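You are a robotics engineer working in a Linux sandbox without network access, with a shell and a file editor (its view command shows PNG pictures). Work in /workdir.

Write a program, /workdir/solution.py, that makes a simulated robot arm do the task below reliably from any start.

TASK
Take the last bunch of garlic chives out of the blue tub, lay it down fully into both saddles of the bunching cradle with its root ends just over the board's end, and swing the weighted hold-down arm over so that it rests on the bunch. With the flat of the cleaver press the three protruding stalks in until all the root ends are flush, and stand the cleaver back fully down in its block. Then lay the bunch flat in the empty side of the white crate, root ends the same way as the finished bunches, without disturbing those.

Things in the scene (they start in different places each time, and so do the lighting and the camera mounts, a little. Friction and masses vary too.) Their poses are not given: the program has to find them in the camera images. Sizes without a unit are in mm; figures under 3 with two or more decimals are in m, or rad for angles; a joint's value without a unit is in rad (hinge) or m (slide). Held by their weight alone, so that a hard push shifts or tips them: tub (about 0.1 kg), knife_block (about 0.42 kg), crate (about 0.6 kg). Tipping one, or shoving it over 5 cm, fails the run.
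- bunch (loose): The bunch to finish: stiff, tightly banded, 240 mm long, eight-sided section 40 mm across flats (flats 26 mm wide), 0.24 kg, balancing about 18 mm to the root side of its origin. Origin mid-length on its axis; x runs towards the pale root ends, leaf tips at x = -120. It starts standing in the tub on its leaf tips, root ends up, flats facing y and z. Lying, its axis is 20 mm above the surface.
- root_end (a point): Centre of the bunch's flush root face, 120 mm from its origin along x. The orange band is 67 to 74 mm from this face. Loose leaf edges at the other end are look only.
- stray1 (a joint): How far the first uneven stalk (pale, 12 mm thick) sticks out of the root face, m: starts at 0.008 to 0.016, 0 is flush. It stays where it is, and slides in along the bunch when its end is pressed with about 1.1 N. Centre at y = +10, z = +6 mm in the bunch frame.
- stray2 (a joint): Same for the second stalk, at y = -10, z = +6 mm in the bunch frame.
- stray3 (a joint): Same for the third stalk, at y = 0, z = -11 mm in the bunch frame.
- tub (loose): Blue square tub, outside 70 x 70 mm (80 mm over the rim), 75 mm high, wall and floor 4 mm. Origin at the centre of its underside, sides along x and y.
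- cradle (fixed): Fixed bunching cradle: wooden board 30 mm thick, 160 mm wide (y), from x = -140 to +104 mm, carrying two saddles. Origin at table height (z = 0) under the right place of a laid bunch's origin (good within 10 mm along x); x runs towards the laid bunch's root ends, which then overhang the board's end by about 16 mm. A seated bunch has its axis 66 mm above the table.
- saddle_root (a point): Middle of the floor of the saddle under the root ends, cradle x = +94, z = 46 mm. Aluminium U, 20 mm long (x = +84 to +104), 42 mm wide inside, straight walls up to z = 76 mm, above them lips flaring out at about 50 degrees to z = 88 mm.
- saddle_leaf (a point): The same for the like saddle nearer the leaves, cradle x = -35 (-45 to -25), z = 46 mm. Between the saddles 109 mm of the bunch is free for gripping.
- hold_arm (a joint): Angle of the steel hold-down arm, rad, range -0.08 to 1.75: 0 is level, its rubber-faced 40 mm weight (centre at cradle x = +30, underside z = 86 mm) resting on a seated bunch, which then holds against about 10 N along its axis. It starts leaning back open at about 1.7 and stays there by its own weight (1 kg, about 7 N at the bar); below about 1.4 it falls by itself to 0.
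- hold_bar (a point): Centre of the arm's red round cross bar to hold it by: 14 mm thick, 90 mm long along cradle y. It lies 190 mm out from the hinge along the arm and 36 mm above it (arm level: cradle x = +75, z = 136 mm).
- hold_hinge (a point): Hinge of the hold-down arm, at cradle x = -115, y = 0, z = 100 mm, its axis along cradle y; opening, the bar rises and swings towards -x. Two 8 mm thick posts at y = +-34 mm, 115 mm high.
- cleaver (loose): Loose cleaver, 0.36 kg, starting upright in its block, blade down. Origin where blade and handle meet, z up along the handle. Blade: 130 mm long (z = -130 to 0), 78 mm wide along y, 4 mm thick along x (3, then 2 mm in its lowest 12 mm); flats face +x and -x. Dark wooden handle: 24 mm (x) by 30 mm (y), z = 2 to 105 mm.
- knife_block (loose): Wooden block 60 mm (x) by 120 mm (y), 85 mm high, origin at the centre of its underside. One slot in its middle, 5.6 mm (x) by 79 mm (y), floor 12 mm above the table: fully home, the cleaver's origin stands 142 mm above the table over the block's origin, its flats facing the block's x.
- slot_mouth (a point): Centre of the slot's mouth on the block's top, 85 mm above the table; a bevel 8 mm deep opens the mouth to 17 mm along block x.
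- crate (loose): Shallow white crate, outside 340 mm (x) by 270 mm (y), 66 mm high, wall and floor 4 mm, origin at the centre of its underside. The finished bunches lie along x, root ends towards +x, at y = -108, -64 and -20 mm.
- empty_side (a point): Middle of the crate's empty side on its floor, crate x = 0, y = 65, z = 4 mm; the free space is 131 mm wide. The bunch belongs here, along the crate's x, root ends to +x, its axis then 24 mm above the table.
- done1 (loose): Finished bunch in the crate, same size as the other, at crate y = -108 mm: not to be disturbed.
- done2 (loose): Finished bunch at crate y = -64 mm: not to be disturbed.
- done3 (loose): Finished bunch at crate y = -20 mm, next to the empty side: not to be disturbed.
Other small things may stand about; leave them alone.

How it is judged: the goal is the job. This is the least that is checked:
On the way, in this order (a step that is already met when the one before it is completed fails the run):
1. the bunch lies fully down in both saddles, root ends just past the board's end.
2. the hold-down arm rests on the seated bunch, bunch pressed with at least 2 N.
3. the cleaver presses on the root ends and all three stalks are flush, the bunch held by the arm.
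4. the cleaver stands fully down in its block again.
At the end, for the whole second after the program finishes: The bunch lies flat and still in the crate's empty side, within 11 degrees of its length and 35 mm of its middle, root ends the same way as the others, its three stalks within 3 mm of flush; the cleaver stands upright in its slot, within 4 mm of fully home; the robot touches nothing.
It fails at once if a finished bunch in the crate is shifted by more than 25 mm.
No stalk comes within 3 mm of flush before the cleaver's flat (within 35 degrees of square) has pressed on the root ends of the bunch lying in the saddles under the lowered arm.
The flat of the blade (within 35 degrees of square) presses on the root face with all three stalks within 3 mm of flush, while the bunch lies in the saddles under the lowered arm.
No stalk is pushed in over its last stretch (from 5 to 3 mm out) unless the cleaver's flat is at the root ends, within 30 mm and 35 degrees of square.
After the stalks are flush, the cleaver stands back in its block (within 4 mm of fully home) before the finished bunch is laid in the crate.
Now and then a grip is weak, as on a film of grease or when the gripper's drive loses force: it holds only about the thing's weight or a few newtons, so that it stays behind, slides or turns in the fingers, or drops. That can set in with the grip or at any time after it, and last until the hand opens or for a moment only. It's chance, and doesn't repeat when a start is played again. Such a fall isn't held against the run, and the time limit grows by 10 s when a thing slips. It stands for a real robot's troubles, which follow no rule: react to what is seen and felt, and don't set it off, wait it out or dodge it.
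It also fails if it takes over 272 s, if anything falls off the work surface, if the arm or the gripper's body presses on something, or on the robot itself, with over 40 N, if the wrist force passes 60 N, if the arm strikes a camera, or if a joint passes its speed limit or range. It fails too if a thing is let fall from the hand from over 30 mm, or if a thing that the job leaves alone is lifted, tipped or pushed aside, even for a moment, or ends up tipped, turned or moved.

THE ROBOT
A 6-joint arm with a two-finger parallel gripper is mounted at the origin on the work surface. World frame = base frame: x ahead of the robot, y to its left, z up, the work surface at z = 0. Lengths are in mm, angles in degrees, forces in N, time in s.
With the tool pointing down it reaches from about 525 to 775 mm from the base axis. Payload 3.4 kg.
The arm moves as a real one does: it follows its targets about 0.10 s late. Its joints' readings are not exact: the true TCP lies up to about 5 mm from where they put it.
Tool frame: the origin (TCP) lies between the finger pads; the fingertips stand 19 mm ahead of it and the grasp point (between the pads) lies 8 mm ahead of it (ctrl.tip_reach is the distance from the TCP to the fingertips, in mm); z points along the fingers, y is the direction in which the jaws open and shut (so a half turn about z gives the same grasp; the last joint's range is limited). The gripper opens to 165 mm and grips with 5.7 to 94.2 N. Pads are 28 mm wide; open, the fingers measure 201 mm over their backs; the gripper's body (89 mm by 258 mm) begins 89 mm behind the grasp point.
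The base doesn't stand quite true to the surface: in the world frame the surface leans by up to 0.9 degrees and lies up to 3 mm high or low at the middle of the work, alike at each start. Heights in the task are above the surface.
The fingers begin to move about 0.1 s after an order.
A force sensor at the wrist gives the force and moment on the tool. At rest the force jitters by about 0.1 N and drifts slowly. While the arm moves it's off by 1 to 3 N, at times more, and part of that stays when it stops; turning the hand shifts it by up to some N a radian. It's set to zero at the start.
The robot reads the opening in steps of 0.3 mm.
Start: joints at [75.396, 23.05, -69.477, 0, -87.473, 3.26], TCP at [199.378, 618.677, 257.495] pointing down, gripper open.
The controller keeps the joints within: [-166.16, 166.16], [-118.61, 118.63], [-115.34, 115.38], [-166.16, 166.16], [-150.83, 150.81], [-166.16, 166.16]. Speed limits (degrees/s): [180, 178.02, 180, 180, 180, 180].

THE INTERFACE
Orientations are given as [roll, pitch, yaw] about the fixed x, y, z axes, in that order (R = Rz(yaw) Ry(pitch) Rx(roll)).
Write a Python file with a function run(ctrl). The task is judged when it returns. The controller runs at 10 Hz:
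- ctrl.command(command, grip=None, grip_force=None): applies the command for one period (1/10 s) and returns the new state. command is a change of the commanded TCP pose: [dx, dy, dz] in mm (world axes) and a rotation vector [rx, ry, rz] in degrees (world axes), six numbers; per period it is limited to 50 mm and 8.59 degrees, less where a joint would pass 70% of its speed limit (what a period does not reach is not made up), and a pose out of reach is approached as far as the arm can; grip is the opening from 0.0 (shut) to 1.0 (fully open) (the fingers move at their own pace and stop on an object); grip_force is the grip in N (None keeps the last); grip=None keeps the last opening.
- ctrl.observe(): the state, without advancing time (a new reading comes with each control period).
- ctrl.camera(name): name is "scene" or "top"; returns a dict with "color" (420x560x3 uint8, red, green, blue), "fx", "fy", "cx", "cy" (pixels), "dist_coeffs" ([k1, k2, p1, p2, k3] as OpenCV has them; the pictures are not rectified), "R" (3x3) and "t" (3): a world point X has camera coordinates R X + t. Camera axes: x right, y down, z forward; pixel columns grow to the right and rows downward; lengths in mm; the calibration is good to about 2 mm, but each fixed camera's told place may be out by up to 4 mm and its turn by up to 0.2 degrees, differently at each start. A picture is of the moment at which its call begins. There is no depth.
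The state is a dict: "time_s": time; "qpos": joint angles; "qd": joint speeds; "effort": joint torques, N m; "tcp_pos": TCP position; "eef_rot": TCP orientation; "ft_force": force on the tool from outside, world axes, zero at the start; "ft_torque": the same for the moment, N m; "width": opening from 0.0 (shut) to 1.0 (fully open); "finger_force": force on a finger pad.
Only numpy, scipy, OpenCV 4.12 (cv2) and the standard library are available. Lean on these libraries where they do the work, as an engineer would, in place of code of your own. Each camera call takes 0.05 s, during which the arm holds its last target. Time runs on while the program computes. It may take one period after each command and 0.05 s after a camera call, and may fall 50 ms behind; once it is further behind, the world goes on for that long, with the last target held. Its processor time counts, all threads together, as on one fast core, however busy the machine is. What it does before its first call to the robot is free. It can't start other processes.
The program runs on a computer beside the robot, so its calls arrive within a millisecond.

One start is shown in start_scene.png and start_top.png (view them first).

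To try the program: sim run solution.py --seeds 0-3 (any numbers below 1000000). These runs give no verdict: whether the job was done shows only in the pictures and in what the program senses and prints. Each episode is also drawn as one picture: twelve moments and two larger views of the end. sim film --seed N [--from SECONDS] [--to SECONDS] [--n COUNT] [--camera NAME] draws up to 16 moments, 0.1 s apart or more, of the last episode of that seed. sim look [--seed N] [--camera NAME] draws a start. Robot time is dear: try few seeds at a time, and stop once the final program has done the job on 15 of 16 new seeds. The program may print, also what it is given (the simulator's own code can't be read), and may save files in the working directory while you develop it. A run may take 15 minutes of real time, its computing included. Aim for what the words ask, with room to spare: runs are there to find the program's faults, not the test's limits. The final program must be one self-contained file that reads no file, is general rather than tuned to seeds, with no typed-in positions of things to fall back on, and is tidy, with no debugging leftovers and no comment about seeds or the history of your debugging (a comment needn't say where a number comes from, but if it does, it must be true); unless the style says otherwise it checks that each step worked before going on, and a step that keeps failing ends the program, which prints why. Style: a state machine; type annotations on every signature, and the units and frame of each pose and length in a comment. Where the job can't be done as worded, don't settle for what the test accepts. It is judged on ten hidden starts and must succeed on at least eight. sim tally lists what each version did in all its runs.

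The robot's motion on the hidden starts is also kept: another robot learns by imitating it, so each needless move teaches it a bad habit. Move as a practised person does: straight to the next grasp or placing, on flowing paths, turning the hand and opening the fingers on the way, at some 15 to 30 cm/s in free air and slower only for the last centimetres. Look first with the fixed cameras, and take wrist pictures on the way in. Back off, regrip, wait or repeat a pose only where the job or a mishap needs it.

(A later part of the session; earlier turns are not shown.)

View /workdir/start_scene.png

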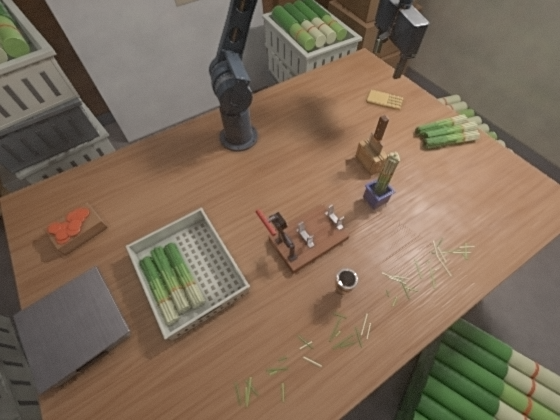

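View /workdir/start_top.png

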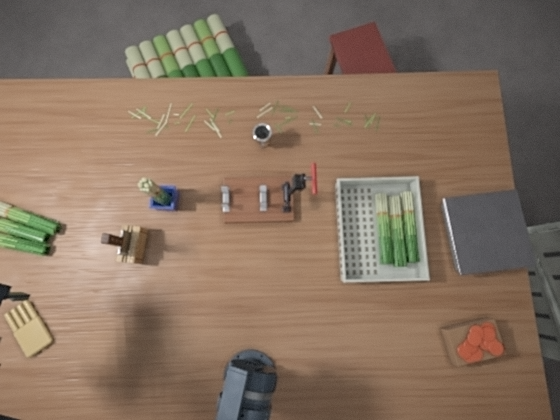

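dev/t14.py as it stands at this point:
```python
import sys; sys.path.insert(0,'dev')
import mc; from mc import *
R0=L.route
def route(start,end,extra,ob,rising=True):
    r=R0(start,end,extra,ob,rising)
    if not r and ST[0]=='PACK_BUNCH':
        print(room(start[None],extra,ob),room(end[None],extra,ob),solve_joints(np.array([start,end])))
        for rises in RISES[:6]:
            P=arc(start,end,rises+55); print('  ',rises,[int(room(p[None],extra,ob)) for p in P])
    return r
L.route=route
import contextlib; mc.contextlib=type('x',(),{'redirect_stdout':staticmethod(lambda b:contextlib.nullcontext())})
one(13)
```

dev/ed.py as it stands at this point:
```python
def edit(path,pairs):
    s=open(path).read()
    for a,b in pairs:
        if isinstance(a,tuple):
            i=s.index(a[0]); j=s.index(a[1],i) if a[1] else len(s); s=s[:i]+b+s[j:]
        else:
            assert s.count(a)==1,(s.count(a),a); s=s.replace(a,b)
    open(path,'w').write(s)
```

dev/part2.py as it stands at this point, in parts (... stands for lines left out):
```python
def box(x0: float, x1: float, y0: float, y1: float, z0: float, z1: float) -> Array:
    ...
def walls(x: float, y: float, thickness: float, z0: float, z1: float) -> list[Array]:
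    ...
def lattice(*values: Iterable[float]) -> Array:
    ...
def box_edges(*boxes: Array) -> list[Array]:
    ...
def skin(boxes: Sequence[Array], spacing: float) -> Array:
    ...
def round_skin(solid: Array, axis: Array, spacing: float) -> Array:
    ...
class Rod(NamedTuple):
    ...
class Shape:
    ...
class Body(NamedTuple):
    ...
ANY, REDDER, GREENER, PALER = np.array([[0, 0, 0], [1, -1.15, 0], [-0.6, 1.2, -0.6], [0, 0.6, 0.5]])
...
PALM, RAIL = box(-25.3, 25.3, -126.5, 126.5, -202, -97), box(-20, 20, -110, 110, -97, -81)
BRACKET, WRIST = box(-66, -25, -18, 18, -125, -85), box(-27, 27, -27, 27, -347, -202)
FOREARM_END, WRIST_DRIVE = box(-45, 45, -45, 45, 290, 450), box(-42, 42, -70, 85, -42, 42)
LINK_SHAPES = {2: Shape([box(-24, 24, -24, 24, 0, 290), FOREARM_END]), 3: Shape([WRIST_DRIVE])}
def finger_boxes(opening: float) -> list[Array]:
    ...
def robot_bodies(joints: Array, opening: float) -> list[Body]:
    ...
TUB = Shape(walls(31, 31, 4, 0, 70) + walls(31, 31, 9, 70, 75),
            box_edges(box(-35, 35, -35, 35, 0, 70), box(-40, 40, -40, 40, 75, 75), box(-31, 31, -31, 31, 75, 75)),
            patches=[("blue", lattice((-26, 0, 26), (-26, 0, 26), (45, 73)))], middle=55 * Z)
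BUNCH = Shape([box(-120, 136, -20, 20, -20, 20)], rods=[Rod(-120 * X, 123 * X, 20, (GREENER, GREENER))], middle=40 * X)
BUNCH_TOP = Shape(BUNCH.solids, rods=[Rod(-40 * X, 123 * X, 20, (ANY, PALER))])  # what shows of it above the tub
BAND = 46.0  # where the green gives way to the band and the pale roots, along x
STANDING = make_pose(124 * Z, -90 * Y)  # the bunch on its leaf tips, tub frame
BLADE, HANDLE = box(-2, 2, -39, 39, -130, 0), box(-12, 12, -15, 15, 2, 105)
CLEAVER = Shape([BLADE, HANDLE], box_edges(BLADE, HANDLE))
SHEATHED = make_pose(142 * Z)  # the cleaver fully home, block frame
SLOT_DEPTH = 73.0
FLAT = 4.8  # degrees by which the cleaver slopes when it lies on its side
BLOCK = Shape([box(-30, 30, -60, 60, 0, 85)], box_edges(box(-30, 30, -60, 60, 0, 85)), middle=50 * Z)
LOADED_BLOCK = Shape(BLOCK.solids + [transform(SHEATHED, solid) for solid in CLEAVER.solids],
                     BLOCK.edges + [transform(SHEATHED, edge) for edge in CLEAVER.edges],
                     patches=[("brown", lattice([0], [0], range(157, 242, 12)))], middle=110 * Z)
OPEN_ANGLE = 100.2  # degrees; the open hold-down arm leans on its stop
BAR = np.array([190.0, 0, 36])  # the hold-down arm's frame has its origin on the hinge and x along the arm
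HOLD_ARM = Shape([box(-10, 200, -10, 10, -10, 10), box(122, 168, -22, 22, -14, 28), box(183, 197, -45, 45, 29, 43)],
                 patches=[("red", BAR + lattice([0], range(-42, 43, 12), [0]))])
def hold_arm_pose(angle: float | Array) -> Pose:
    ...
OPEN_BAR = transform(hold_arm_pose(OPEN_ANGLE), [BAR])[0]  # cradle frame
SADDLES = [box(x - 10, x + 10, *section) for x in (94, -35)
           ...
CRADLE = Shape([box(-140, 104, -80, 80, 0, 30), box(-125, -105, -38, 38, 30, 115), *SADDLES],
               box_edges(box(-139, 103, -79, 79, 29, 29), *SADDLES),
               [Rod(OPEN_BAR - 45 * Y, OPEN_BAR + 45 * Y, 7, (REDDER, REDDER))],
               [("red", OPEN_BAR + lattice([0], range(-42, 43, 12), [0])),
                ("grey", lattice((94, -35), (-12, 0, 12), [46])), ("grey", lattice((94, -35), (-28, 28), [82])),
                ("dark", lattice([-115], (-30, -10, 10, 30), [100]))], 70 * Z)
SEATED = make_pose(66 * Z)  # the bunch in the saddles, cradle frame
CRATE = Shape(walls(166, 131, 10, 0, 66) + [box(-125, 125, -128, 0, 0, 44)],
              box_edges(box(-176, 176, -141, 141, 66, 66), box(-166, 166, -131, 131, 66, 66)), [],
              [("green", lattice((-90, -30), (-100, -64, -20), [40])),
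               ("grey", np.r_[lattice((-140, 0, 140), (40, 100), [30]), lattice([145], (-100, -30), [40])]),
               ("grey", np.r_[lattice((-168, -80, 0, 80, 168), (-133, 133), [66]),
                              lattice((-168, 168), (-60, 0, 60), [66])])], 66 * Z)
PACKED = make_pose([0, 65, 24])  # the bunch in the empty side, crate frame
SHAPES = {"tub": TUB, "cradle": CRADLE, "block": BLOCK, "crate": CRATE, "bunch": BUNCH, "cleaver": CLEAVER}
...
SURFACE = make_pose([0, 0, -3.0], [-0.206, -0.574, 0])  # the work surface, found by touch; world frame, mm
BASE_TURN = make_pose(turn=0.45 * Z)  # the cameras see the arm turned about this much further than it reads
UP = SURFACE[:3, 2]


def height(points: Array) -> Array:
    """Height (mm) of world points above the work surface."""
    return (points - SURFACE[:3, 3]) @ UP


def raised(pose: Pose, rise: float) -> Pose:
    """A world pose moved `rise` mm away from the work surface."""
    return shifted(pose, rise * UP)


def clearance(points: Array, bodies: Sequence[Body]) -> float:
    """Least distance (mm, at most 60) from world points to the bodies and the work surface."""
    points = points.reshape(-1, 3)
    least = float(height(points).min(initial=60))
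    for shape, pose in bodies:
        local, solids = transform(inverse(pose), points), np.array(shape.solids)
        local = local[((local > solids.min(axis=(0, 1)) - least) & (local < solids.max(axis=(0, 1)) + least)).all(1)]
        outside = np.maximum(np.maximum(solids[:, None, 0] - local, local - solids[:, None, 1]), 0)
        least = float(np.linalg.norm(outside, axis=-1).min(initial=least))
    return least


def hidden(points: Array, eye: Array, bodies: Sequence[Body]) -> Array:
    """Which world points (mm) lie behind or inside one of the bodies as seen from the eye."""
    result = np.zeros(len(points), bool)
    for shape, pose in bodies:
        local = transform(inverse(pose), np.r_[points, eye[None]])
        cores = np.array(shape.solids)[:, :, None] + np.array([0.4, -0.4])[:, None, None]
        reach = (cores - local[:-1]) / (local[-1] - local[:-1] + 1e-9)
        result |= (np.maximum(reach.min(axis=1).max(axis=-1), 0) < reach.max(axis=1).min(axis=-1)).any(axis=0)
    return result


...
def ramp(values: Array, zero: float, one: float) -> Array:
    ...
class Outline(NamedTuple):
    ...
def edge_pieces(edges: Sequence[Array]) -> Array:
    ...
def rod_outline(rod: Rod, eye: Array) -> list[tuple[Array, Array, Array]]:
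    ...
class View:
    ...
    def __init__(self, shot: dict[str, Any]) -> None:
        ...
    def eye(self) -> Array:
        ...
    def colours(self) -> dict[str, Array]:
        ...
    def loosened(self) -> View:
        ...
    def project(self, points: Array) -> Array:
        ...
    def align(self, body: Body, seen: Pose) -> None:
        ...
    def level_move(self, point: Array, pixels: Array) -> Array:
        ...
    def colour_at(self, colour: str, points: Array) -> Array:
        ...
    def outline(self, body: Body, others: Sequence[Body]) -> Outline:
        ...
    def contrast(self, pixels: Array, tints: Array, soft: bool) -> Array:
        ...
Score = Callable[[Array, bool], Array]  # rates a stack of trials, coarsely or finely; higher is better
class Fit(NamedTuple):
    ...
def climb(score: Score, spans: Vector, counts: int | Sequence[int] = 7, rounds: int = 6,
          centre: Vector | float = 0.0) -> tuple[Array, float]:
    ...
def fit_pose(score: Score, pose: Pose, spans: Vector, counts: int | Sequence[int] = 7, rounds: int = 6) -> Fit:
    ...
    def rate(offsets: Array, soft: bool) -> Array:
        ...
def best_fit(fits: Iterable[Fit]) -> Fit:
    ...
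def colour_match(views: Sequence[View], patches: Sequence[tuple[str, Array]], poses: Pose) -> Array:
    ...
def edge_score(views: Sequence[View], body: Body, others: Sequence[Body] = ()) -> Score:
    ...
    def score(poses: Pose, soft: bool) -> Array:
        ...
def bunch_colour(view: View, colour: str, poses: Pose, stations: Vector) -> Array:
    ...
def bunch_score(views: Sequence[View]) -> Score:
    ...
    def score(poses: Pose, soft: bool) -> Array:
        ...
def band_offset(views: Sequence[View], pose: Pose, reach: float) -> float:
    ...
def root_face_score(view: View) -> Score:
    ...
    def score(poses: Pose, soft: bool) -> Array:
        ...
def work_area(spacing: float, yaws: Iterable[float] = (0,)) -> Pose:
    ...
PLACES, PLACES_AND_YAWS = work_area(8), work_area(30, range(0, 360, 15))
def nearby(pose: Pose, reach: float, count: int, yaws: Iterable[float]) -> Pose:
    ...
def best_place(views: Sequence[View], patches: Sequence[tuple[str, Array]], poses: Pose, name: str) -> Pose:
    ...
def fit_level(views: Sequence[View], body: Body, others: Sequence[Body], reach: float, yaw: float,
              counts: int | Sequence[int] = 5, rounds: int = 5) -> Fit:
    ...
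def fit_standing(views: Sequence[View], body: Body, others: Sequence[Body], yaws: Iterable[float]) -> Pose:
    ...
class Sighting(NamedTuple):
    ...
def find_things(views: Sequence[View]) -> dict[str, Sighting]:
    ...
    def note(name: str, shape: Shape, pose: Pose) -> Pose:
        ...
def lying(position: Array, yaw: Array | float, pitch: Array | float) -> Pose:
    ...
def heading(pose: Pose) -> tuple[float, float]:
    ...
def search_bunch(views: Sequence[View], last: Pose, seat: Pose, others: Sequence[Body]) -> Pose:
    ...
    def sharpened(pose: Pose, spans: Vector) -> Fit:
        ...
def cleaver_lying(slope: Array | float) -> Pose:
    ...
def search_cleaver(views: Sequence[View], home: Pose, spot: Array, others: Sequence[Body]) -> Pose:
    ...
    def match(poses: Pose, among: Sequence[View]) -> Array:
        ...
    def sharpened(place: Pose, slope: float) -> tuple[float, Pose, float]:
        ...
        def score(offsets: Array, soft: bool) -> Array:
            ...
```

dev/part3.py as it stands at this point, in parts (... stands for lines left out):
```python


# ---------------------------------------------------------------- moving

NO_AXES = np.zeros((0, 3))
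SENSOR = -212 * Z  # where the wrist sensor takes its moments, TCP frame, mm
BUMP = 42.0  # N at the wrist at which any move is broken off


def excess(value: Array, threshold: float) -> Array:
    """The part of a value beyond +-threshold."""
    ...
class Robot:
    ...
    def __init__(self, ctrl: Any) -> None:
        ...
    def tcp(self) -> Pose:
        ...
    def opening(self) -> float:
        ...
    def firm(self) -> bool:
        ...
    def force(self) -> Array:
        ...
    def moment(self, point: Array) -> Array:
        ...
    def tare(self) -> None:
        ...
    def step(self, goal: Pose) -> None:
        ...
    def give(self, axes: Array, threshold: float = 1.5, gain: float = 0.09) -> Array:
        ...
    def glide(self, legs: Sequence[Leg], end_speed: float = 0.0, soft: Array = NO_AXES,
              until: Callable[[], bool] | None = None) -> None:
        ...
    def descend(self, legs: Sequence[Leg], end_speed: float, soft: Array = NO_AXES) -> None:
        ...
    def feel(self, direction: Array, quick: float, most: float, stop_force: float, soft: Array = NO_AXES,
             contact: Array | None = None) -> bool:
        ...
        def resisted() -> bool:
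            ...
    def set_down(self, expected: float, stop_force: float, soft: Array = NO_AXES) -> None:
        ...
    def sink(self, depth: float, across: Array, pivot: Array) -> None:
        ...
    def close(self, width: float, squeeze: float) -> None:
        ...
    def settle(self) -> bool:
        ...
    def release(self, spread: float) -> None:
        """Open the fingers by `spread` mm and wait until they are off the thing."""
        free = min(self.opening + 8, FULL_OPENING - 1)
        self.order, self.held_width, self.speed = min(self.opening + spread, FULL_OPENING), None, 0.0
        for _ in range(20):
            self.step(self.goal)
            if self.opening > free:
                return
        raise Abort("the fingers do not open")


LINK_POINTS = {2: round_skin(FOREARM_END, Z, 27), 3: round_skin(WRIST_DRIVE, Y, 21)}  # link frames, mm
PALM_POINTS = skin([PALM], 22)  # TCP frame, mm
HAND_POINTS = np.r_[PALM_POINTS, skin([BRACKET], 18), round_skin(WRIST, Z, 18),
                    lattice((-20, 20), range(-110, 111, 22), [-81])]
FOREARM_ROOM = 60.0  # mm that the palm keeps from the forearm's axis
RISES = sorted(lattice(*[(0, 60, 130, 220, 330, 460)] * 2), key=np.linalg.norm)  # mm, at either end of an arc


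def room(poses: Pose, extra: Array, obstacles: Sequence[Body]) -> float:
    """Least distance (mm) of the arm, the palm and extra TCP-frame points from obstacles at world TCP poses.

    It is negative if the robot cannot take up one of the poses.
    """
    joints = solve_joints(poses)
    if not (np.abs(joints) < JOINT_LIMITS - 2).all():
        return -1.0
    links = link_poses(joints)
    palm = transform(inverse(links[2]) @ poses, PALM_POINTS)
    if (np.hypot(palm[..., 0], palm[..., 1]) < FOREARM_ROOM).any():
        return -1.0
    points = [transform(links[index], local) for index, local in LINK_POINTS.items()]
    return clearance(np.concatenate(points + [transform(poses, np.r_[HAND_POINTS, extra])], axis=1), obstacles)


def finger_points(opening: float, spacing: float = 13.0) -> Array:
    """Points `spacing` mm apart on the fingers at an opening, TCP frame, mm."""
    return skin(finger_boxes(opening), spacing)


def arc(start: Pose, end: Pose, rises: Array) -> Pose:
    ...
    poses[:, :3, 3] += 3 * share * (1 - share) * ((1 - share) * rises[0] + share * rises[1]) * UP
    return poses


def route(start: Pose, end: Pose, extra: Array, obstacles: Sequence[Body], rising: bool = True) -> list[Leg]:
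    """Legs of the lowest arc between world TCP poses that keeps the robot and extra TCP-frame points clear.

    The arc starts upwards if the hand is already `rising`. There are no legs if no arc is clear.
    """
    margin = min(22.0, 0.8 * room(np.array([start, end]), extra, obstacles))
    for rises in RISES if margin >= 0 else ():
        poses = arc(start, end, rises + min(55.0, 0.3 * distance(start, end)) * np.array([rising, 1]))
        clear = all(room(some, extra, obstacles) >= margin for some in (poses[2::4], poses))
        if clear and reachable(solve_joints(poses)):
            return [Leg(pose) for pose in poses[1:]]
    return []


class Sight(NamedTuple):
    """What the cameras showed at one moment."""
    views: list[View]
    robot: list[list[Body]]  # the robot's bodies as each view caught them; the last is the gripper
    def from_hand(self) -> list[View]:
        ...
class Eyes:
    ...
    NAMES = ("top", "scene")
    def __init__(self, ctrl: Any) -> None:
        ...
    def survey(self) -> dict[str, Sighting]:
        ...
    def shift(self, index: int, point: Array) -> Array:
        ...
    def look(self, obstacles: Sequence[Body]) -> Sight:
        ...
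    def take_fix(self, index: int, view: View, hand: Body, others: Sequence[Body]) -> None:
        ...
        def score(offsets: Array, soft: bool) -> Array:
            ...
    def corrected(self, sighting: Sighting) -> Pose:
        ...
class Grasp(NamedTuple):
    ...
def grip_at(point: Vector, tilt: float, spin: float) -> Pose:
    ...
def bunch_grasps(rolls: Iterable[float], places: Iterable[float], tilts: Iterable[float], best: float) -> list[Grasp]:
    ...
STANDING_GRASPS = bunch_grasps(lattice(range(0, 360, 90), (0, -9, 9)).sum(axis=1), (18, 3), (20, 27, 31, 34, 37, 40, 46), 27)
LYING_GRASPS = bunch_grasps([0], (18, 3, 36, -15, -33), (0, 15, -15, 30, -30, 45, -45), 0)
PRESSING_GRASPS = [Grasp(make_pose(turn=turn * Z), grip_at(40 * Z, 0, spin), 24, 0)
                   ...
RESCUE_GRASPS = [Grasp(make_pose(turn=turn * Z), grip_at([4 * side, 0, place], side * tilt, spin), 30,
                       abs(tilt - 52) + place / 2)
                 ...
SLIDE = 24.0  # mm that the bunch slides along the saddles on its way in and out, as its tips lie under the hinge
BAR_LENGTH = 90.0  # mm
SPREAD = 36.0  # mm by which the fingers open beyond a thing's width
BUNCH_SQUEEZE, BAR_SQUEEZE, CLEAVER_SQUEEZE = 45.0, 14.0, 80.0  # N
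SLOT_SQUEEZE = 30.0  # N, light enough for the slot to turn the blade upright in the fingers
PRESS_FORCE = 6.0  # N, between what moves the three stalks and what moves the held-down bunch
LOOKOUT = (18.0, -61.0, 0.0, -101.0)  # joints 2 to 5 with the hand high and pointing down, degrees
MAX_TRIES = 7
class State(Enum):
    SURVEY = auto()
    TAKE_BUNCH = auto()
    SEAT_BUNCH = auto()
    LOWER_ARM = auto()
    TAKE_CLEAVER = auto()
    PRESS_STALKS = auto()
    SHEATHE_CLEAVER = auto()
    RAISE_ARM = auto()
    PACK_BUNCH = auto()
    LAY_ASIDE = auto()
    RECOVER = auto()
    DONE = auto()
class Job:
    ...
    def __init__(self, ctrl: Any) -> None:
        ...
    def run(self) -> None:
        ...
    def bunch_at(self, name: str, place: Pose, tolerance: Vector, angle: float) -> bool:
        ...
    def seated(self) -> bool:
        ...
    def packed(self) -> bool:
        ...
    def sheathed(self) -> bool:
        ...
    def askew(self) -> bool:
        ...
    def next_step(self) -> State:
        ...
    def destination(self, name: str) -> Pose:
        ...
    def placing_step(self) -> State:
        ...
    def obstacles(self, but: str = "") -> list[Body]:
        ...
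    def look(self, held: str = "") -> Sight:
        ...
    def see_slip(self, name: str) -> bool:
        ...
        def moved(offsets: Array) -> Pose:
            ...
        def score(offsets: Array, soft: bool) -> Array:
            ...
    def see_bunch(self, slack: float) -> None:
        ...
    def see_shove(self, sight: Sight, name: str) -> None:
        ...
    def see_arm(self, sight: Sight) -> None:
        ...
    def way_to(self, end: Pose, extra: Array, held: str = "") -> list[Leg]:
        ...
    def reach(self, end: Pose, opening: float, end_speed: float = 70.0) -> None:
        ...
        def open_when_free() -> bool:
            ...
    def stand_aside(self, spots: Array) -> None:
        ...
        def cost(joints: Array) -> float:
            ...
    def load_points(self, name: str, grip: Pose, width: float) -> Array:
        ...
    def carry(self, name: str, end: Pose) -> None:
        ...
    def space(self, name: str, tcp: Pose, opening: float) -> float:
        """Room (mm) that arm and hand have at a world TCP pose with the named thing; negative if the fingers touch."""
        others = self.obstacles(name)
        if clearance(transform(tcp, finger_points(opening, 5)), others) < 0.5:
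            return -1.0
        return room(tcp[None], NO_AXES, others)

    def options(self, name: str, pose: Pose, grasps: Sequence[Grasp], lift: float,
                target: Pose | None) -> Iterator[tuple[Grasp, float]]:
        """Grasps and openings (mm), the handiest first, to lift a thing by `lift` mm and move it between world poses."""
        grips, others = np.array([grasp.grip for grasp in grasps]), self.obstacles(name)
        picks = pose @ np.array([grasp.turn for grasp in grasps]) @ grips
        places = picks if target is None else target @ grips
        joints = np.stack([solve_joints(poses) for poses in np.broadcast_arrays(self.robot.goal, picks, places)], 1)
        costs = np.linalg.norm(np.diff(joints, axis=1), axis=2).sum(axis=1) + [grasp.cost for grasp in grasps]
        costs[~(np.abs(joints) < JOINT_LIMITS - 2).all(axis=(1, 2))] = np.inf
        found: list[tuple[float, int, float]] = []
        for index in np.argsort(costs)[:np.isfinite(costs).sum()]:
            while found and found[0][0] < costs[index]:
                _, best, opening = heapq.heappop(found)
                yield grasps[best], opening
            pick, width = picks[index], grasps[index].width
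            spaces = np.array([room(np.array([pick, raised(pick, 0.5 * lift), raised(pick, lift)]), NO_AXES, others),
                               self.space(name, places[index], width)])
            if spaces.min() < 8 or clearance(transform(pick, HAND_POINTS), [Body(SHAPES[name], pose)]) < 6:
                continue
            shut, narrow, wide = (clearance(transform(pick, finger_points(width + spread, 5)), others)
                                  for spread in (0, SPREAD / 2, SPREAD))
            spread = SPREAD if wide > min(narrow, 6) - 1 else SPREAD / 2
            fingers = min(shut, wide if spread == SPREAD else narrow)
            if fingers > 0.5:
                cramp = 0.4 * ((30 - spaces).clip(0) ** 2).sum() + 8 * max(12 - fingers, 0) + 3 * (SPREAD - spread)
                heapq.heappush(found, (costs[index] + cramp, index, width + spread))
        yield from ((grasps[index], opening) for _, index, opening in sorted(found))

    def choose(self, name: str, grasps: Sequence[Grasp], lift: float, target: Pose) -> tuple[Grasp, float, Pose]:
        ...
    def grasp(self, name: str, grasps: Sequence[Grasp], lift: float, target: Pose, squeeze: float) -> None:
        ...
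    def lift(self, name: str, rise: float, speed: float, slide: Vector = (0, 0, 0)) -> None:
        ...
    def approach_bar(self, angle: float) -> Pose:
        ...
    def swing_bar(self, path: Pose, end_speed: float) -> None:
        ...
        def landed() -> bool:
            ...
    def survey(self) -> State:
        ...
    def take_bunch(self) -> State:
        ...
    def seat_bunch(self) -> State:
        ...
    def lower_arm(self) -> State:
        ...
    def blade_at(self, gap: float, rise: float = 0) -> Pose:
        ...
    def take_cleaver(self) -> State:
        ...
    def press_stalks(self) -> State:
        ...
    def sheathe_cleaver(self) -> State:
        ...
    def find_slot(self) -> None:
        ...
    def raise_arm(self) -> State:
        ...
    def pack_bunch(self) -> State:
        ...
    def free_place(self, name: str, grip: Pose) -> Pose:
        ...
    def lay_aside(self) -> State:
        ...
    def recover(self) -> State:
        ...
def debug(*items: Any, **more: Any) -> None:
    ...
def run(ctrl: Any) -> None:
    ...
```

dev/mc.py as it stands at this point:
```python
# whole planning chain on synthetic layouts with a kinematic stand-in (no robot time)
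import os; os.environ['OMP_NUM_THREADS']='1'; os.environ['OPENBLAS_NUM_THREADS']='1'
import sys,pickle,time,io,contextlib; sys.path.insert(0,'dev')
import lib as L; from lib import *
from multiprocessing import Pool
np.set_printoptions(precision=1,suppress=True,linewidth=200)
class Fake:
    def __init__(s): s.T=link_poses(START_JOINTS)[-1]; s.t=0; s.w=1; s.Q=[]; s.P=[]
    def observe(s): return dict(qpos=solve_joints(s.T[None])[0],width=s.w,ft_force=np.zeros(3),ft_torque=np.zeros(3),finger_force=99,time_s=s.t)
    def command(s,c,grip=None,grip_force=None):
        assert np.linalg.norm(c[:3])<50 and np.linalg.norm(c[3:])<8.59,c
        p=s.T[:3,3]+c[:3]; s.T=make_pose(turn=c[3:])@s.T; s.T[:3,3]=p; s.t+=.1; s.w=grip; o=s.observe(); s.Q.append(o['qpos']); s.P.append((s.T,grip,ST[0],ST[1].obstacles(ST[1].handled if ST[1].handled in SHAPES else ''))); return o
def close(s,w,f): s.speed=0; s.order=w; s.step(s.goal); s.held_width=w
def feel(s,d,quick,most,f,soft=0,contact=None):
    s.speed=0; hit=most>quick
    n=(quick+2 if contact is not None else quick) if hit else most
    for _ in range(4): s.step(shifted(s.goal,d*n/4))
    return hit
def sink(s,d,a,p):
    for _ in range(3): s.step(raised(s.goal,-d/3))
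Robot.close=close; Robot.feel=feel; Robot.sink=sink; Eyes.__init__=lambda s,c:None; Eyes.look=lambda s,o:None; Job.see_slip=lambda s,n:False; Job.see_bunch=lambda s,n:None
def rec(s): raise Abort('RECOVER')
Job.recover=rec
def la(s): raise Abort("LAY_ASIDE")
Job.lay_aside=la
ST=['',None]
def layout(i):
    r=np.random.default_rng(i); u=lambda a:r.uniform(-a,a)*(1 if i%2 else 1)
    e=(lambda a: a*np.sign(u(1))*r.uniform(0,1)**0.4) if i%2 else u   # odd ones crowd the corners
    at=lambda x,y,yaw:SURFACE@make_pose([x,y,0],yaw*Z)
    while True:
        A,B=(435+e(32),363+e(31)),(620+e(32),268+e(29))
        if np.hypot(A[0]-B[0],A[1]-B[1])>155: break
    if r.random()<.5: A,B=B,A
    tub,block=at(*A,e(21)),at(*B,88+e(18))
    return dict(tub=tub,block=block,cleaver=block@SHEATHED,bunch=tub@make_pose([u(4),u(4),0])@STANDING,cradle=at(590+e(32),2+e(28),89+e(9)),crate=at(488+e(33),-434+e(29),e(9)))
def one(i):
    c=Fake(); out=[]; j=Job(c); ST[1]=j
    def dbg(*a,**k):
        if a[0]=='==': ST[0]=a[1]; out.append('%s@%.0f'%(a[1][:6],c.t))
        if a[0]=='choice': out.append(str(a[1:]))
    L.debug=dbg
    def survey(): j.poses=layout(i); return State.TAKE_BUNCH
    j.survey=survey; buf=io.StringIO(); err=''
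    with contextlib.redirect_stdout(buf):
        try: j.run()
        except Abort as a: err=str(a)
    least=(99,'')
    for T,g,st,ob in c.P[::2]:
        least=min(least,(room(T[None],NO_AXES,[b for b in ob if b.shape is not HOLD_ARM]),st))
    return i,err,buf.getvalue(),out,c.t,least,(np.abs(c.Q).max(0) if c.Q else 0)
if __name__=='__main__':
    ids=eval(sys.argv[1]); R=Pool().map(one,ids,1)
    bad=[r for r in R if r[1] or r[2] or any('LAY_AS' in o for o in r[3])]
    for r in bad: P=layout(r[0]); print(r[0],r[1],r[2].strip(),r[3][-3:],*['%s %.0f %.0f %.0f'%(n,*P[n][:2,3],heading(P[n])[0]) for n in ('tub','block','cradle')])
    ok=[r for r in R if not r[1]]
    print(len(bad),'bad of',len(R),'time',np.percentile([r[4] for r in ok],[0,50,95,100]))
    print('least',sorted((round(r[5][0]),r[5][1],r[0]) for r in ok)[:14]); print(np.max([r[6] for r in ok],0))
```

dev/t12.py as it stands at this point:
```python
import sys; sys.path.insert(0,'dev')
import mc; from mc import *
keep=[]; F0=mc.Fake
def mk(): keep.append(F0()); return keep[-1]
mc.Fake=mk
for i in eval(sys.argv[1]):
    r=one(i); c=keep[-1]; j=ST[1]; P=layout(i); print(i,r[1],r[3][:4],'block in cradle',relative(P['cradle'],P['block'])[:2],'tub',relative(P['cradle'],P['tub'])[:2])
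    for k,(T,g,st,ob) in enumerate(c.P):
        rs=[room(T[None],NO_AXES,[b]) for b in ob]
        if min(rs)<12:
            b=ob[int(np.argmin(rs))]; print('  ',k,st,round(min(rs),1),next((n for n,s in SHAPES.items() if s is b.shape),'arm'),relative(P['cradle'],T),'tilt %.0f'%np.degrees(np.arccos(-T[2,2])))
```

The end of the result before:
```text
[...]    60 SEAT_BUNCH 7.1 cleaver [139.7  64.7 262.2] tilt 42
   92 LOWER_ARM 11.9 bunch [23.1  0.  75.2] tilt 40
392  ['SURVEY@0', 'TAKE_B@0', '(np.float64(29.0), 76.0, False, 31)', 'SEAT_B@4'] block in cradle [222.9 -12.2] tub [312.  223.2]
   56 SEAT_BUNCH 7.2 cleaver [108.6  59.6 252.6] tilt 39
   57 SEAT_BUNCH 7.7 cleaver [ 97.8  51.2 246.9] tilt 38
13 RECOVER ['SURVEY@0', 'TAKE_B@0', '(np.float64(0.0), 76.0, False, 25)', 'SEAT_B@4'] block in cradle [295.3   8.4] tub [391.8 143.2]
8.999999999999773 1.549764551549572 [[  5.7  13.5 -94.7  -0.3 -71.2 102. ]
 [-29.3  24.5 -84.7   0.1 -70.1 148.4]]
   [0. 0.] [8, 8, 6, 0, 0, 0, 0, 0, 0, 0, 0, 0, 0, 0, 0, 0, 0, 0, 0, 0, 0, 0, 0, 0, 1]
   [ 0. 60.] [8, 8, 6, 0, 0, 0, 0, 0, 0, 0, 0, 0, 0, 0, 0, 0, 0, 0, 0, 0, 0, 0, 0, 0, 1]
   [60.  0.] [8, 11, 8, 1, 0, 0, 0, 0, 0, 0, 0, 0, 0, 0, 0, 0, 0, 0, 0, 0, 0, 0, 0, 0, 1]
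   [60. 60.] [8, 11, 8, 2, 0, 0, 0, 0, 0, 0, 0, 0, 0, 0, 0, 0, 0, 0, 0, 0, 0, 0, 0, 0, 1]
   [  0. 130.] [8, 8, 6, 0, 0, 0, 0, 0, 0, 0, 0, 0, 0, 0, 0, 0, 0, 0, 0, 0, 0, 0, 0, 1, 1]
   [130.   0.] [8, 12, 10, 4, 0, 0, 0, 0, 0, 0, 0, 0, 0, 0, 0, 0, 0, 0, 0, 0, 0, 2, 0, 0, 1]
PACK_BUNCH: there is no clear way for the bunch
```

```bash
cd /workdir && cat > dev/t14.py <<'E'
import sys; sys.path.insert(0,'dev')
import mc; from mc import *
R0=L.route
def route(start,end,extra,ob,rising=True):
    r=R0(start,end,extra,ob,rising); j=ST[1]
    if ST[0] in('PACK_BUNCH','TAKE_BUNCH','SEAT_BUNCH'):
        print(ST[0],len(r),[[round(room(P[None],extra,[b])) for b in ob] for P in (start,end)],solve_joints(np.array([start,end])).round().tolist(),j.grip[:3,3],start[:3,3],end[:3,3])
        if not r and ST[0]=='PACK_BUNCH':
          for rises in RISES[10:]:
            P=arc(start,end,rises+55); print('  ',rises,[int(room(p[None],extra,ob)) for p in P])
    return r
L.route=route
import contextlib; mc.contextlib=type('x',(),{'redirect_stdout':staticmethod(lambda b:contextlib.nullcontext())})
one(13); one(14); one(139)
E
python3 dev/t14.py
```

```text
TAKE_BUNCH 24 [[30, 60, 60, 60, 60, 60], [60, 9, 60, 60, 60, 10]] [[62.0, 53.0, -53.0, -43.0, -122.0, -47.0], [20.0, 22.0, -92.0, -25.0, -79.0, 124.0]] [0. 0. 0.] [460.  391.3 245.8] [568.9  22.1 135.8]
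TAKE_BUNCH 0 [[60, 60, 60, 60, 60, 60, 60], [60, 60, 60, 60, 19, 60, 60]] [[75.0, 23.0, -69.0, -0.0, -87.0, 3.0], [62.0, 54.0, -54.0, -43.0, -121.0, -46.0]] [0. 0. 0.] [199.4 618.7 257.5] [460.1 391.3 230.8]
TAKE_BUNCH 24 [[60, 60, 60, 60, 60, 60, 60], [60, 60, 60, 60, 23, 60, 60]] [[75.0, 23.0, -69.0, -0.0, -87.0, 3.0], [65.0, 64.0, -43.0, -41.0, -123.0, -44.0]] [0. 0. 0.] [199.4 618.7 257.5] [449.9 438.9 170.5]
TAKE_BUNCH 24 [[60, 60, 60, 60, 60, 60, 60], [60, 60, 60, 60, 23, 60, 60]] [[75.0, 23.0, -69.0, -0.0, -87.0, 3.0], [65.0, 64.0, -43.0, -41.0, -123.0, -44.0]] [0. 0. 0.] [199.4 618.7 257.5] [449.9 438.9 170.5]
SEAT_BUNCH 24 [[30, 60, 60, 60, 60, 60], [60, 9, 60, 60, 60, 9]] [[62.0, 53.0, -53.0, -43.0, -122.0, -47.0], [20.0, 22.0, -92.0, -25.0, -79.0, 124.0]] [21.6  0.   7.1] [460.  391.3 245.8] [569.   22.1 133.8]
TAKE_BUNCH 24 [[60, 0, 60, 60, 60, 0], [60, 60, 60, 29, 60, 2]] [[3.0, 13.0, -95.0, -0.0, -71.0, 100.0], [-29.0, 25.0, -85.0, 0.0, -69.0, 148.0]] [ 0. -0. 48.] [565.9  -5.4 141.7] [ 535.2 -342.3   95.6]
TAKE_BUNCH 24 [[60, 60, 60, 60, 60, 60, 14], [60, 39, 60, 60, 31, 60, 60]] [[-16.0, 11.0, -76.0, -0.0, -92.0, 80.0], [3.0, 14.0, -96.0, -0.0, -70.0, 100.0]] [ 0. -0. 48.] [ 543.1 -199.3  325.1] [566.   -5.4 131.9]
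TAKE_BUNCH 24 [[60, 60, 60, 60, 60, 60, 14], [60, 39, 60, 60, 31, 60, 60]] [[-16.0, 11.0, -76.0, -0.0, -92.0, 80.0], [3.0, 14.0, -96.0, -0.0, -70.0, 100.0]] [ 0. -0. 48.] [ 543.1 -199.3  325.1] [566.   -5.4 131.9]
PACK_BUNCH 0 [[60, 9, 60, 60, 60, 11], [60, 60, 60, 33, 60, 2]] [[6.0, 14.0, -95.0, -0.0, -71.0, 102.0], [-29.0, 25.0, -85.0, 0.0, -70.0, 148.0]] [18.  0.  8.] [568.5  18.5 143.1] [ 535.1 -342.3  110.6]
   [220.   0.] [8, 14, 14, 8, 0, 0, 0, 0, 0, 0, 0, 0, 0, 0, 0, 0, 0, 0, 0, 0, 0, 0, 0, 0, 1]
   [ 60. 220.] [8, 11, 9, 2, 0, 0, 0, 0, 0, 0, 0, 0, 0, 0, 0, 0, 0, 13, 29, 18, 5, 0, 0, 0, 1]
   [220.  60.] [8, 14, 14, 9, 0, 0, 0, 0, 0, 0, 0, 0, 0, 0, 0, 0, 0, 5, 0, 0, 0, 2, 0, 0, 1]
   [130. 220.] [8, 13, 11, 6, 0, 0, 0, 0, 0, 0, 0, 0, 0, 0, 0, 0, 0, 11, 31, 24, 10, 2, 0, 0, 1]
   [220. 130.] [8, 14, 14, 9, 1, 0, 0, 0, 0, 1, 0, 0, 0, 0, 0, 0, 0, 13, 15, 4, 0, 2, 2, 2, 1]
   [220. 220.] [8, 14, 14, 10, 0, 0, 0, 3, 0, 4, 2, 4, 3, 1, 0, 0, 0, 12, 31, 33, 16, 1, 0, 0, 1]
   [  0. 330.] [8, 8, 7, 1, 0, 0, 0, 0, 0, 0, 0, 0, 0, 0, 0, 0, 0, 11, 31, 47, 39, 15, 0, 2, 1]
   [330.   0.] [8, 16, 18, 10, 3, 0, 0, 3, 0, 0, 0, 0, 0, 0, 0, 0, 0, 0, 0, 0, 0, 0, 0, 0, 1]
   [ 60. 330.] [8, 11, 9, 3, 0, 0, 0, 0, 0, 0, 0, 0, 0, 1, 0, 0, 0, 12, 31, 47, 42, 18, 0, 2, 1]
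   [330.  60.] [8, 17, 18, 10, 3, 0, 0, 3, 6, 6, 2, 0, 0, 0, 0, 0, 0, 14, 6, 0, 0, 0, 0, 0, 1]
   [130. 330.] [8, 13, 12, 6, 0, 0, 0, 0, 1, 0, 1, 5, 10, 14, 15, 18, 11, 11, 31, 47, 47, 21, 1, 2, 1]
   [330. 130.] [8, 17, 18, 11, 4, 0, 0, 11, 19, 22, 21, 18, 10, 2, 0, 0, 0, 12, 29, 12, 0, 0, 0, 3, 1]
   [220. 330.] [8, 15, 15, 10, 0, 0, 0, 3, 15, 26, 35, 41, 44, 44, 41, 39, 31, 21, 32, 47, 52, 24, 3, 1, 1]
   [330. 220.] [8, 17, 19, 11, 5, 0, 11, 26, 38, 45, 48, 48, 44, 38, 29, 23, 6, 12, 31, 44, 24, 1, 2, 0, 1]
   [  0. 460.] [8, 9, 7, 1, 0, 0, 0, 0, 0, 0, 0, 0, 10, 22, 30, 38, 40, 37, 39, 48, 60, 52, 14, 0, 1]
   [460.   0.] [8, 19, 19, 16, 15, 17, 34, 43, 46, 44, 37, 26, 10, 1, 0, 0, 0, 13, 2, 0, 0, 0, 1, 0, 1]
   [ 60. 460.] [8, 11, 9, 4, 0, 0, 0, 0, 1, 1, 6, 21, 33, 42, 48, 53, 53, 47, 45, 50, 60, 54, 15, 0, 1]
   [460.  60.] [8, 19, 19, 17, 15, 23, 42, 54, 60, 60, 55, 46, 33, 18, 1, 0, 0, 13, 18, 3, 0, 0, 0, 0, 1]
   [330. 330.] [8, 17, 19, 12, 7, 2, 25, 46, 60, 60, 60, 60, 60, 60, 60, 60, 55, 39, 35, 47, 59, 29, 5, 1, 1]
   [130. 460.] [8, 13, 12, 7, 0, 0, 0, 3, 6, 21, 36, 49, 59, 60, 60, 60, 60, 60, 52, 54, 60, 57, 16, 0, 1]
   [460. 130.] [8, 19, 19, 17, 16, 31, 52, 60, 60, 60, 60, 60, 59, 46, 30, 17, 0, 11, 31, 23, 2, 0, 0, 2, 1]
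   [220. 460.] [8, 15, 15, 11, 1, 0, 0, 22, 42, 60, 60, 60, 60, 60, 60, 60, 60, 60, 60, 57, 60, 60, 18, 0, 1]
   [460. 220.] [8, 19, 19, 18, 18, 40, 60, 60, 60, 60, 60, 60, 60, 60, 60, 53, 35, 17, 31, 47, 33, 3, 0, 0, 1]
   [330. 460.] [8, 17, 19, 13, 12, 14, 43, 60, 60, 60, 60, 60, 60, 60, 60, 60, 60, 60, 60, 60, 60, 60, 20, 0, 1]
   [460. 330.] [8, 19, 19, 19, 23, 51, 60, 60, 60, 60, 60, 60, 60, 60, 60, 60, 60, 60, 46, 48, 60, 34, 7, 0, 1]
   [460. 460.] [8, 20, 20, 22, 30, 60, 60, 60, 60, 60, 60, 60, 60, 60, 60, 60, 60, 60, 60, 60, 60, 60, 22, 0, 1]
PACK_BUNCH: there is no clear way for the bunch
TAKE_BUNCH 24 [[30, 60, 60, 60, 43, 60], [60, 9, 60, 60, 60, 10]] [[6.0, 5.0, -110.0, 66.0, -76.0, 69.0], [22.0, 29.0, -82.0, -23.0, -83.0, 127.0]] [0. 0. 0.] [455.7 347.9 246. ] [600.3  61.4 135.9]
TAKE_BUNCH 24 [[60, 60, 60, 60, 60, 60, 60], [60, 60, 60, 60, 19, 38, 60]] [[75.0, 23.0, -69.0, -0.0, -87.0, 3.0], [6.0, 6.0, -110.0, 67.0, -75.0, 67.0]] [0. 0. 0.] [199.4 618.7 257.5] [455.8 347.9 231. ]
TAKE_BUNCH 24 [[60, 60, 60, 60, 60, 60, 60], [60, 60, 60, 60, 19, 38, 60]] [[75.0, 23.0, -69.0, -0.0, -87.0, 3.0], [6.0, 6.0, -110.0, 67.0, -75.0, 67.0]] [0. 0. 0.] [199.4 618.7 257.5] [455.8 347.9 231. ]
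SEAT_BUNCH 24 [[30, 60, 60, 60, 43, 60], [60, 9, 60, 60, 60, 9]] [[6.0, 5.0, -110.0, 66.0, -76.0, 69.0], [22.0, 29.0, -83.0, -23.0, -83.0, 127.0]] [21.6 -0.   7.1] [455.7 347.9 246. ] [600.3  61.4 133.9]
TAKE_BUNCH 24 [[60, 0, 60, 60, 60, 0], [60, 60, 60, 29, 60, 59]] [[7.0, 18.0, -90.0, -0.0, -72.0, -74.0], [-31.0, 24.0, -87.0, 0.0, -68.0, -29.0]] [ 0.  0. 48.] [596.   34.1 141.9] [ 516.8 -355.6   95.5]
TAKE_BUNCH 24 [[60, 60, 60, 60, 60, 60, 14], [60, 39, 60, 60, 31, 60, 60]] [[-12.0, 12.0, -75.0, -0.0, -92.0, -93.0], [7.0, 18.0, -90.0, -0.0, -71.0, -74.0]] [ 0.  0. 48.] [ 564.  -158.6  325.2] [596.1  34.1 132.1]
TAKE_BUNCH 24 [[60, 60, 60, 60, 60, 60, 14], [60, 39, 60, 60, 31, 60, 60]] [[-12.0, 12.0, -75.0, -0.0, -92.0, -93.0], [7.0, 18.0, -90.0, -0.0, -71.0, -74.0]] [ 0.  0. 48.] [ 564.  -158.6  325.2] [596.1  34.1 132.1]
PACK_BUNCH 24 [[60, 9, 60, 60, 60, 11], [60, 60, 60, 33, 60, 58]] [[9.0, 18.0, -89.0, -0.0, -72.0, -72.0], [-31.0, 23.0, -86.0, 0.0, -70.0, -29.0]] [18.  0.  8.] [599.7  57.8 143.3] [ 516.6 -355.5  110.5]
TAKE_BUNCH 24 [[30, 60, 60, 60, 60, 60], [60, 9, 60, 60, 60, 10]] [[63.0, 47.0, -63.0, -37.0, -123.0, -39.0], [24.0, 22.0, -92.0, -25.0, -80.0, 125.0]] [0. 0. 0.] [410.1 357.9 245.5] [564.1  59.  135.6]
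TAKE_BUNCH 24 [[60, 60, 60, 60, 60, 60, 60], [60, 60, 60, 60, 19, 60, 60]] [[75.0, 23.0, -69.0, -0.0, -87.0, 3.0], [63.0, 47.0, -63.0, -37.0, -122.0, -38.0]] [0. 0. 0.] [199.4 618.7 257.5] [410.3 357.9 230.5]
TAKE_BUNCH 24 [[60, 60, 60, 60, 60, 60, 60], [60, 60, 60, 60, 19, 60, 60]] [[75.0, 23.0, -69.0, -0.0, -87.0, 3.0], [63.0, 47.0, -63.0, -37.0, -122.0, -38.0]] [0. 0. 0.] [199.4 618.7 257.5] [410.3 357.9 230.5]
SEAT_BUNCH 24 [[30, 60, 60, 60, 60, 60], [60, 9, 60, 60, 60, 9]] [[63.0, 47.0, -63.0, -37.0, -123.0, -39.0], [24.0, 22.0, -92.0, -25.0, -79.0, 125.0]] [21.6  0.   7.1] [410.1 357.9 245.5] [564.1  59.  133.6]
TAKE_BUNCH 24 [[60, 0, 60, 60, 60, 0], [60, 60, 60, 29, 60, 39]] [[7.0, 13.0, -96.0, -0.0, -71.0, 100.0], [-30.0, 23.0, -88.0, 0.0, -68.0, 141.0]] [ 0.  0. 48.] [562.6  31.4 141.5] [ 515.7 -344.5   95.4]
TAKE_BUNCH 24 [[60, 60, 60, 60, 60, 60, 14], [60, 39, 60, 60, 31, 60, 60]] [[-13.0, 11.0, -77.0, -0.0, -92.0, 80.0], [7.0, 13.0, -96.0, -0.0, -70.0, 100.0]] [ 0.  0. 48.] [ 550.  -163.4  325. ] [562.7  31.4 131.8]
TAKE_BUNCH 24 [[60, 60, 60, 60, 60, 60, 14], [60, 39, 60, 60, 31, 60, 60]] [[-13.0, 11.0, -77.0, -0.0, -92.0, 80.0], [7.0, 13.0, -96.0, -0.0, -70.0, 100.0]] [ 0.  0. 48.] [ 550.  -163.4  325. ] [562.7  31.4 131.8]
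PACK_BUNCH 24 [[60, 9, 60, 60, 60, 11], [60, 60, 60, 33, 60, 39]] [[10.0, 13.0, -95.0, -0.0, -71.0, 103.0], [-30.0, 22.0, -88.0, 0.0, -69.0, 141.0]] [18. -0.  8.] [563.9  55.4 143. ] [ 515.6 -344.4  110.4]
```

```bash
cd /workdir && python3 - <<'E'
import sys; sys.path.insert(0,'dev')
from ed import edit
edit('dev/part2.py',[(("def clearance(points","def hidden("),'''AMPLE = 30.0  # mm of clearance beyond which more is of no interest


def clearances(points: Array, bodies: Sequence[Body]) -> Array:
    """For each set of world points, its least distance (mm, up to AMPLE) to the bodies and the work surface."""
    least = height(points).min(axis=1, initial=AMPLE)
    for shape, pose in bodies:
        local, solids = transform(inverse(pose), points), np.array(shape.solids)
        near = ((local > solids.min(axis=(0, 1)) - AMPLE) & (local < solids.max(axis=(0, 1)) + AMPLE)).all(axis=2)
        outside = np.maximum(np.maximum(solids[:, None, 0] - local[near], local[near] - solids[:, None, 1]), 0)
        np.minimum.at(least, np.nonzero(near)[0], np.linalg.norm(outside, axis=-1).min(axis=0))
    return least


def clearance(points: Array, bodies: Sequence[Body]) -> float:
    """Least distance (mm, up to AMPLE) from world points to the bodies and the work surface."""
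    return float(clearances(points[None], bodies)[0])


''')])
edit('dev/part3.py',[(("def room(poses","def finger_points"),'''def room(poses: Pose, obstacles: Sequence[Body], extra: Array = NO_POINTS) -> Array:
    """Clearance (mm) at each world TCP pose of the arm and palm (first row) and of extra TCP-frame points (second).

    It is negative throughout if the robot cannot take up one of the poses.
    """
    joints, blocked = solve_joints(poses), np.full((2, len(poses)), -1.0)
    if not (np.abs(joints) < JOINT_LIMITS - 2).all():
        return blocked
    links = link_poses(joints)
    palm = transform(inverse(links[2]) @ poses, PALM_POINTS)
    if (np.hypot(palm[..., 0], palm[..., 1]) < FOREARM_ROOM).any():
        return blocked
    arm = [transform(links[index], local) for index, local in LINK_POINTS.items()] + [transform(poses, HAND_POINTS)]
    return np.array([clearances(points, obstacles) for points in (np.hstack(arm), transform(poses, extra))])


'''),
("""    The arc starts upwards if the hand is already `rising`. There are no legs if no arc is clear.
    \"\"\"
    margin = min(22.0, 0.8 * room(np.array([start, end]), extra, obstacles))
    for rises in RISES if margin >= 0 else ():
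        poses = arc(start, end, rises + min(55.0, 0.3 * distance(start, end)) * np.array([rising, 1]))
        clear = all(room(some, extra, obstacles) >= margin for some in (poses[2::4], poses))
        if clear and reachable(solve_joints(poses)):
            return [Leg(pose) for pose in poses[1:]]
    return []
""","""    The arc starts upwards if the hand is already `rising`. Where an end is tight, the margin is less, and grows
    with the distance from that end if it can. There are no legs if no arc is clear.
    \"\"\"
    ends = 0.8 * room(np.array([start, end]), obstacles, extra)
    for growth, rises in itertools.product((0.1, 0.0), RISES) if ends.min() >= 0 else ():
        poses = arc(start, end, rises + min(55.0, 0.3 * distance(start, end)) * np.array([rising, 1]))
        gone, left = (np.linalg.norm((poses - pose)[:, :3, 3], axis=1) for pose in (start, end))
        margins = np.minimum(ends[:, :1] + growth * gone, ends[:, 1:] + growth * left).clip(max=MARGIN)
        clear = all((room(poses[some], obstacles, extra) >= margins[:, some]).all() for some in (np.s_[2::4], np.s_[:]))
        if clear and reachable(solve_joints(poses)):
            return [Leg(pose) for pose in poses[1:]]
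    return []
"""),
("FOREARM_ROOM = 60.0","MARGIN = 22.0  # mm that moves through free air keep from everything\nFOREARM_ROOM = 60.0"),
("NO_AXES = np.zeros((0, 3))","NO_AXES = NO_POINTS = np.zeros((0, 3))"),
('''        """Room (mm) that arm and hand have at a world TCP pose with the named thing; negative if the fingers touch."""''',
'''        """Room (mm) for arm and palm coming down to a world TCP pose with a thing; negative if the fingers touch."""'''),
("        return room(tcp[None], NO_AXES, others)\n","        return room(raised(tcp, np.array([[0], [38], [75]])), others).min()\n"),
("room(np.array([pick, raised(pick, 0.5 * lift), raised(pick, lift)]), NO_AXES, others),","room(raised(pick, np.array([[0], [0.5], [1]]) * lift), others).min(),"),
("((30 - spaces).clip(0) ** 2)","((AMPLE - spaces) ** 2)"),
])
edit('dev/part2.py',[('''def raised(pose: Pose, rise: float) -> Pose:
    """A world pose moved `rise` mm away from the work surface."""
    return shifted(pose, rise * UP)''','''def raised(pose: Pose, rise: float | Vector) -> Pose:
    """A world pose moved `rise` mm away from the work surface; several rises give a stack."""
    return shifted(pose, np.multiply.outer(rise, UP))''')])
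edit('dev/part3.py',[("np.array([[0], [38], [75]])","(0, 38, 75)"),("np.array([[0], [0.5], [1]]) * lift","(0, lift / 2, lift)")])
edit('dev/mc.py',[("room(T[None],NO_AXES,[b for b in ob if b.shape is not HOLD_ARM]),st)","room(T[None],[b for b in ob if b.shape is not HOLD_ARM or 'ARM' not in st]).min(),st)"),("c.P[::2]","c.P"),
 ("    return i,err,","    return i,err,"),("j.run()\n","t0=time.process_time(); j.run(); out.append('cpu %.1f'%(time.process_time()-t0))\n"),
 ("    print('least'","    print('cpu',np.percentile([float(r[3][-1][4:]) for r in ok],[0,50,95,100]))\n    print('least'")])
edit('dev/t12.py',[("room(T[None],NO_AXES,[b]) for b in ob","room(T[None],[b]).min() if b.shape is not HOLD_ARM or 'ARM' not in st else 30 for b in ob")])
E
grep -n "clearance(\|room(" dev/part3.py; cat dev/core.py dev/part2.py dev/part3.py > dev/lib.py; time python3 dev/mc.py "range(400)"
```

```text
184:def room(poses: Pose, obstacles: Sequence[Body], extra: Array = NO_POINTS) -> Array:
222:    ends = 0.8 * room(np.array([start, end]), obstacles, extra)
227:        clear = all((room(poses[some], obstacles, extra) >= margins[:, some]).all() for some in (np.s_[2::4], np.s_[:]))
586:        if clearance(transform(tcp, finger_points(opening, 5)), others) < 0.5:
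588:        return room(raised(tcp, (0, 38, 75)), others).min()
605:            spaces = np.array([room(raised(pick, (0, lift / 2, lift)), others).min(),
607:            if spaces.min() < 8 or clearance(transform(pick, HAND_POINTS), [Body(SHAPES[name], pose)]) < 6:
609:            shut, narrow, wide = (clearance(transform(pick, finger_points(width + spread, 5)), others)
644:        if clearance(transform(pick, finger_points(opening)), self.obstacles(name)) > 14:
875:                    and clearance(transform(raised(pose, 30), points), others) > 25
13 LAY_ASIDE  ['TAKE_B@33', '(np.float64(0.0), 76.0, True, 55)', 'LAY_AS@37'] tub 465 381 13 block 589 271 95 cradle 565 -24 84
57 RECOVER PACK_BUNCH: there is no clear way for the bunch ['(np.float64(30.0), 76.0, False, 55)', 'PACK_B@38', 'RECOVE@38'] tub 605 242 -11 block 459 383 70 cradle 601 -20 83
65 RECOVER PACK_BUNCH: there is no clear way for the bunch ['(np.float64(45.0), 76.0, False, 55)', 'PACK_B@38', 'RECOVE@38'] tub 646 260 -13 block 410 346 70 cradle 617 -25 82
125 LAY_ASIDE  ['TAKE_B@35', '(np.float64(0.0), 76.0, True, 55)', 'LAY_AS@39'] tub 591 259 -18 block 421 390 98 cradle 567 -23 81
161 LAY_ASIDE  ['TAKE_B@34', '(np.float64(0.0), 76.0, True, 55)', 'LAY_AS@38'] tub 636 284 21 block 407 345 105 cradle 562 -24 83
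247 RECOVER PACK_BUNCH: there is no clear way for the bunch ['(np.float64(48.0), 76.0, False, 55)', 'PACK_B@38', 'RECOVE@38'] tub 599 294 -15 block 463 388 71 cradle 567 -14 96
299 RECOVER PACK_BUNCH: there is no clear way for the bunch ['(np.float64(45.0), 76.0, False, 55)', 'PACK_B@36', 'RECOVE@36'] tub 457 336 -21 block 644 254 73 cradle 563 -19 97
301 RECOVER PACK_BUNCH: there is no clear way for the bunch ['(np.float64(30.0), 76.0, False, 55)', 'PACK_B@38', 'RECOVE@38'] tub 648 260 13 block 418 333 106 cradle 559 -13 83
353 RECOVER PACK_BUNCH: there is no clear way for the bunch ['(np.float64(78.0), 76.0, False, 55)', 'PACK_B@38', 'RECOVE@38'] tub 633 240 -16 block 445 390 77 cradle 559 -25 80
385 RECOVER PACK_BUNCH: there is no clear way for the bunch ['(np.float64(45.0), 76.0, False, 55)', 'PACK_B@36', 'RECOVE@36'] tub 409 334 -20 block 649 292 99 cradle 567 -18 87
10 bad of 400 time [39.7 42.5 44.1 45. ]
cpu [1.3 1.7 2.7 4.7]
least [(0, 'PACK_BUNCH', 99), (0, 'PACK_BUNCH', 377), (7, 'PACK_BUNCH', 249), (10, 'SEAT_BUNCH', 217), (11, 'PACK_BUNCH', 63), (12, 'LOWER_ARM', 23), (12, 'LOWER_ARM', 31), (12, 'LOWER_ARM', 38), (12, 'LOWER_ARM', 58), (12, 'LOWER_ARM', 77), (12, 'LOWER_ARM', 88), (12, 'LOWER_ARM', 90), (12, 'LOWER_ARM', 103), (12, 'LOWER_ARM', 116)]
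[ 77.8  69.2 113.3  77.8 145.8 159.3]

real	4m3.580s
user	16m7.330s
sys	0m0.316s
```

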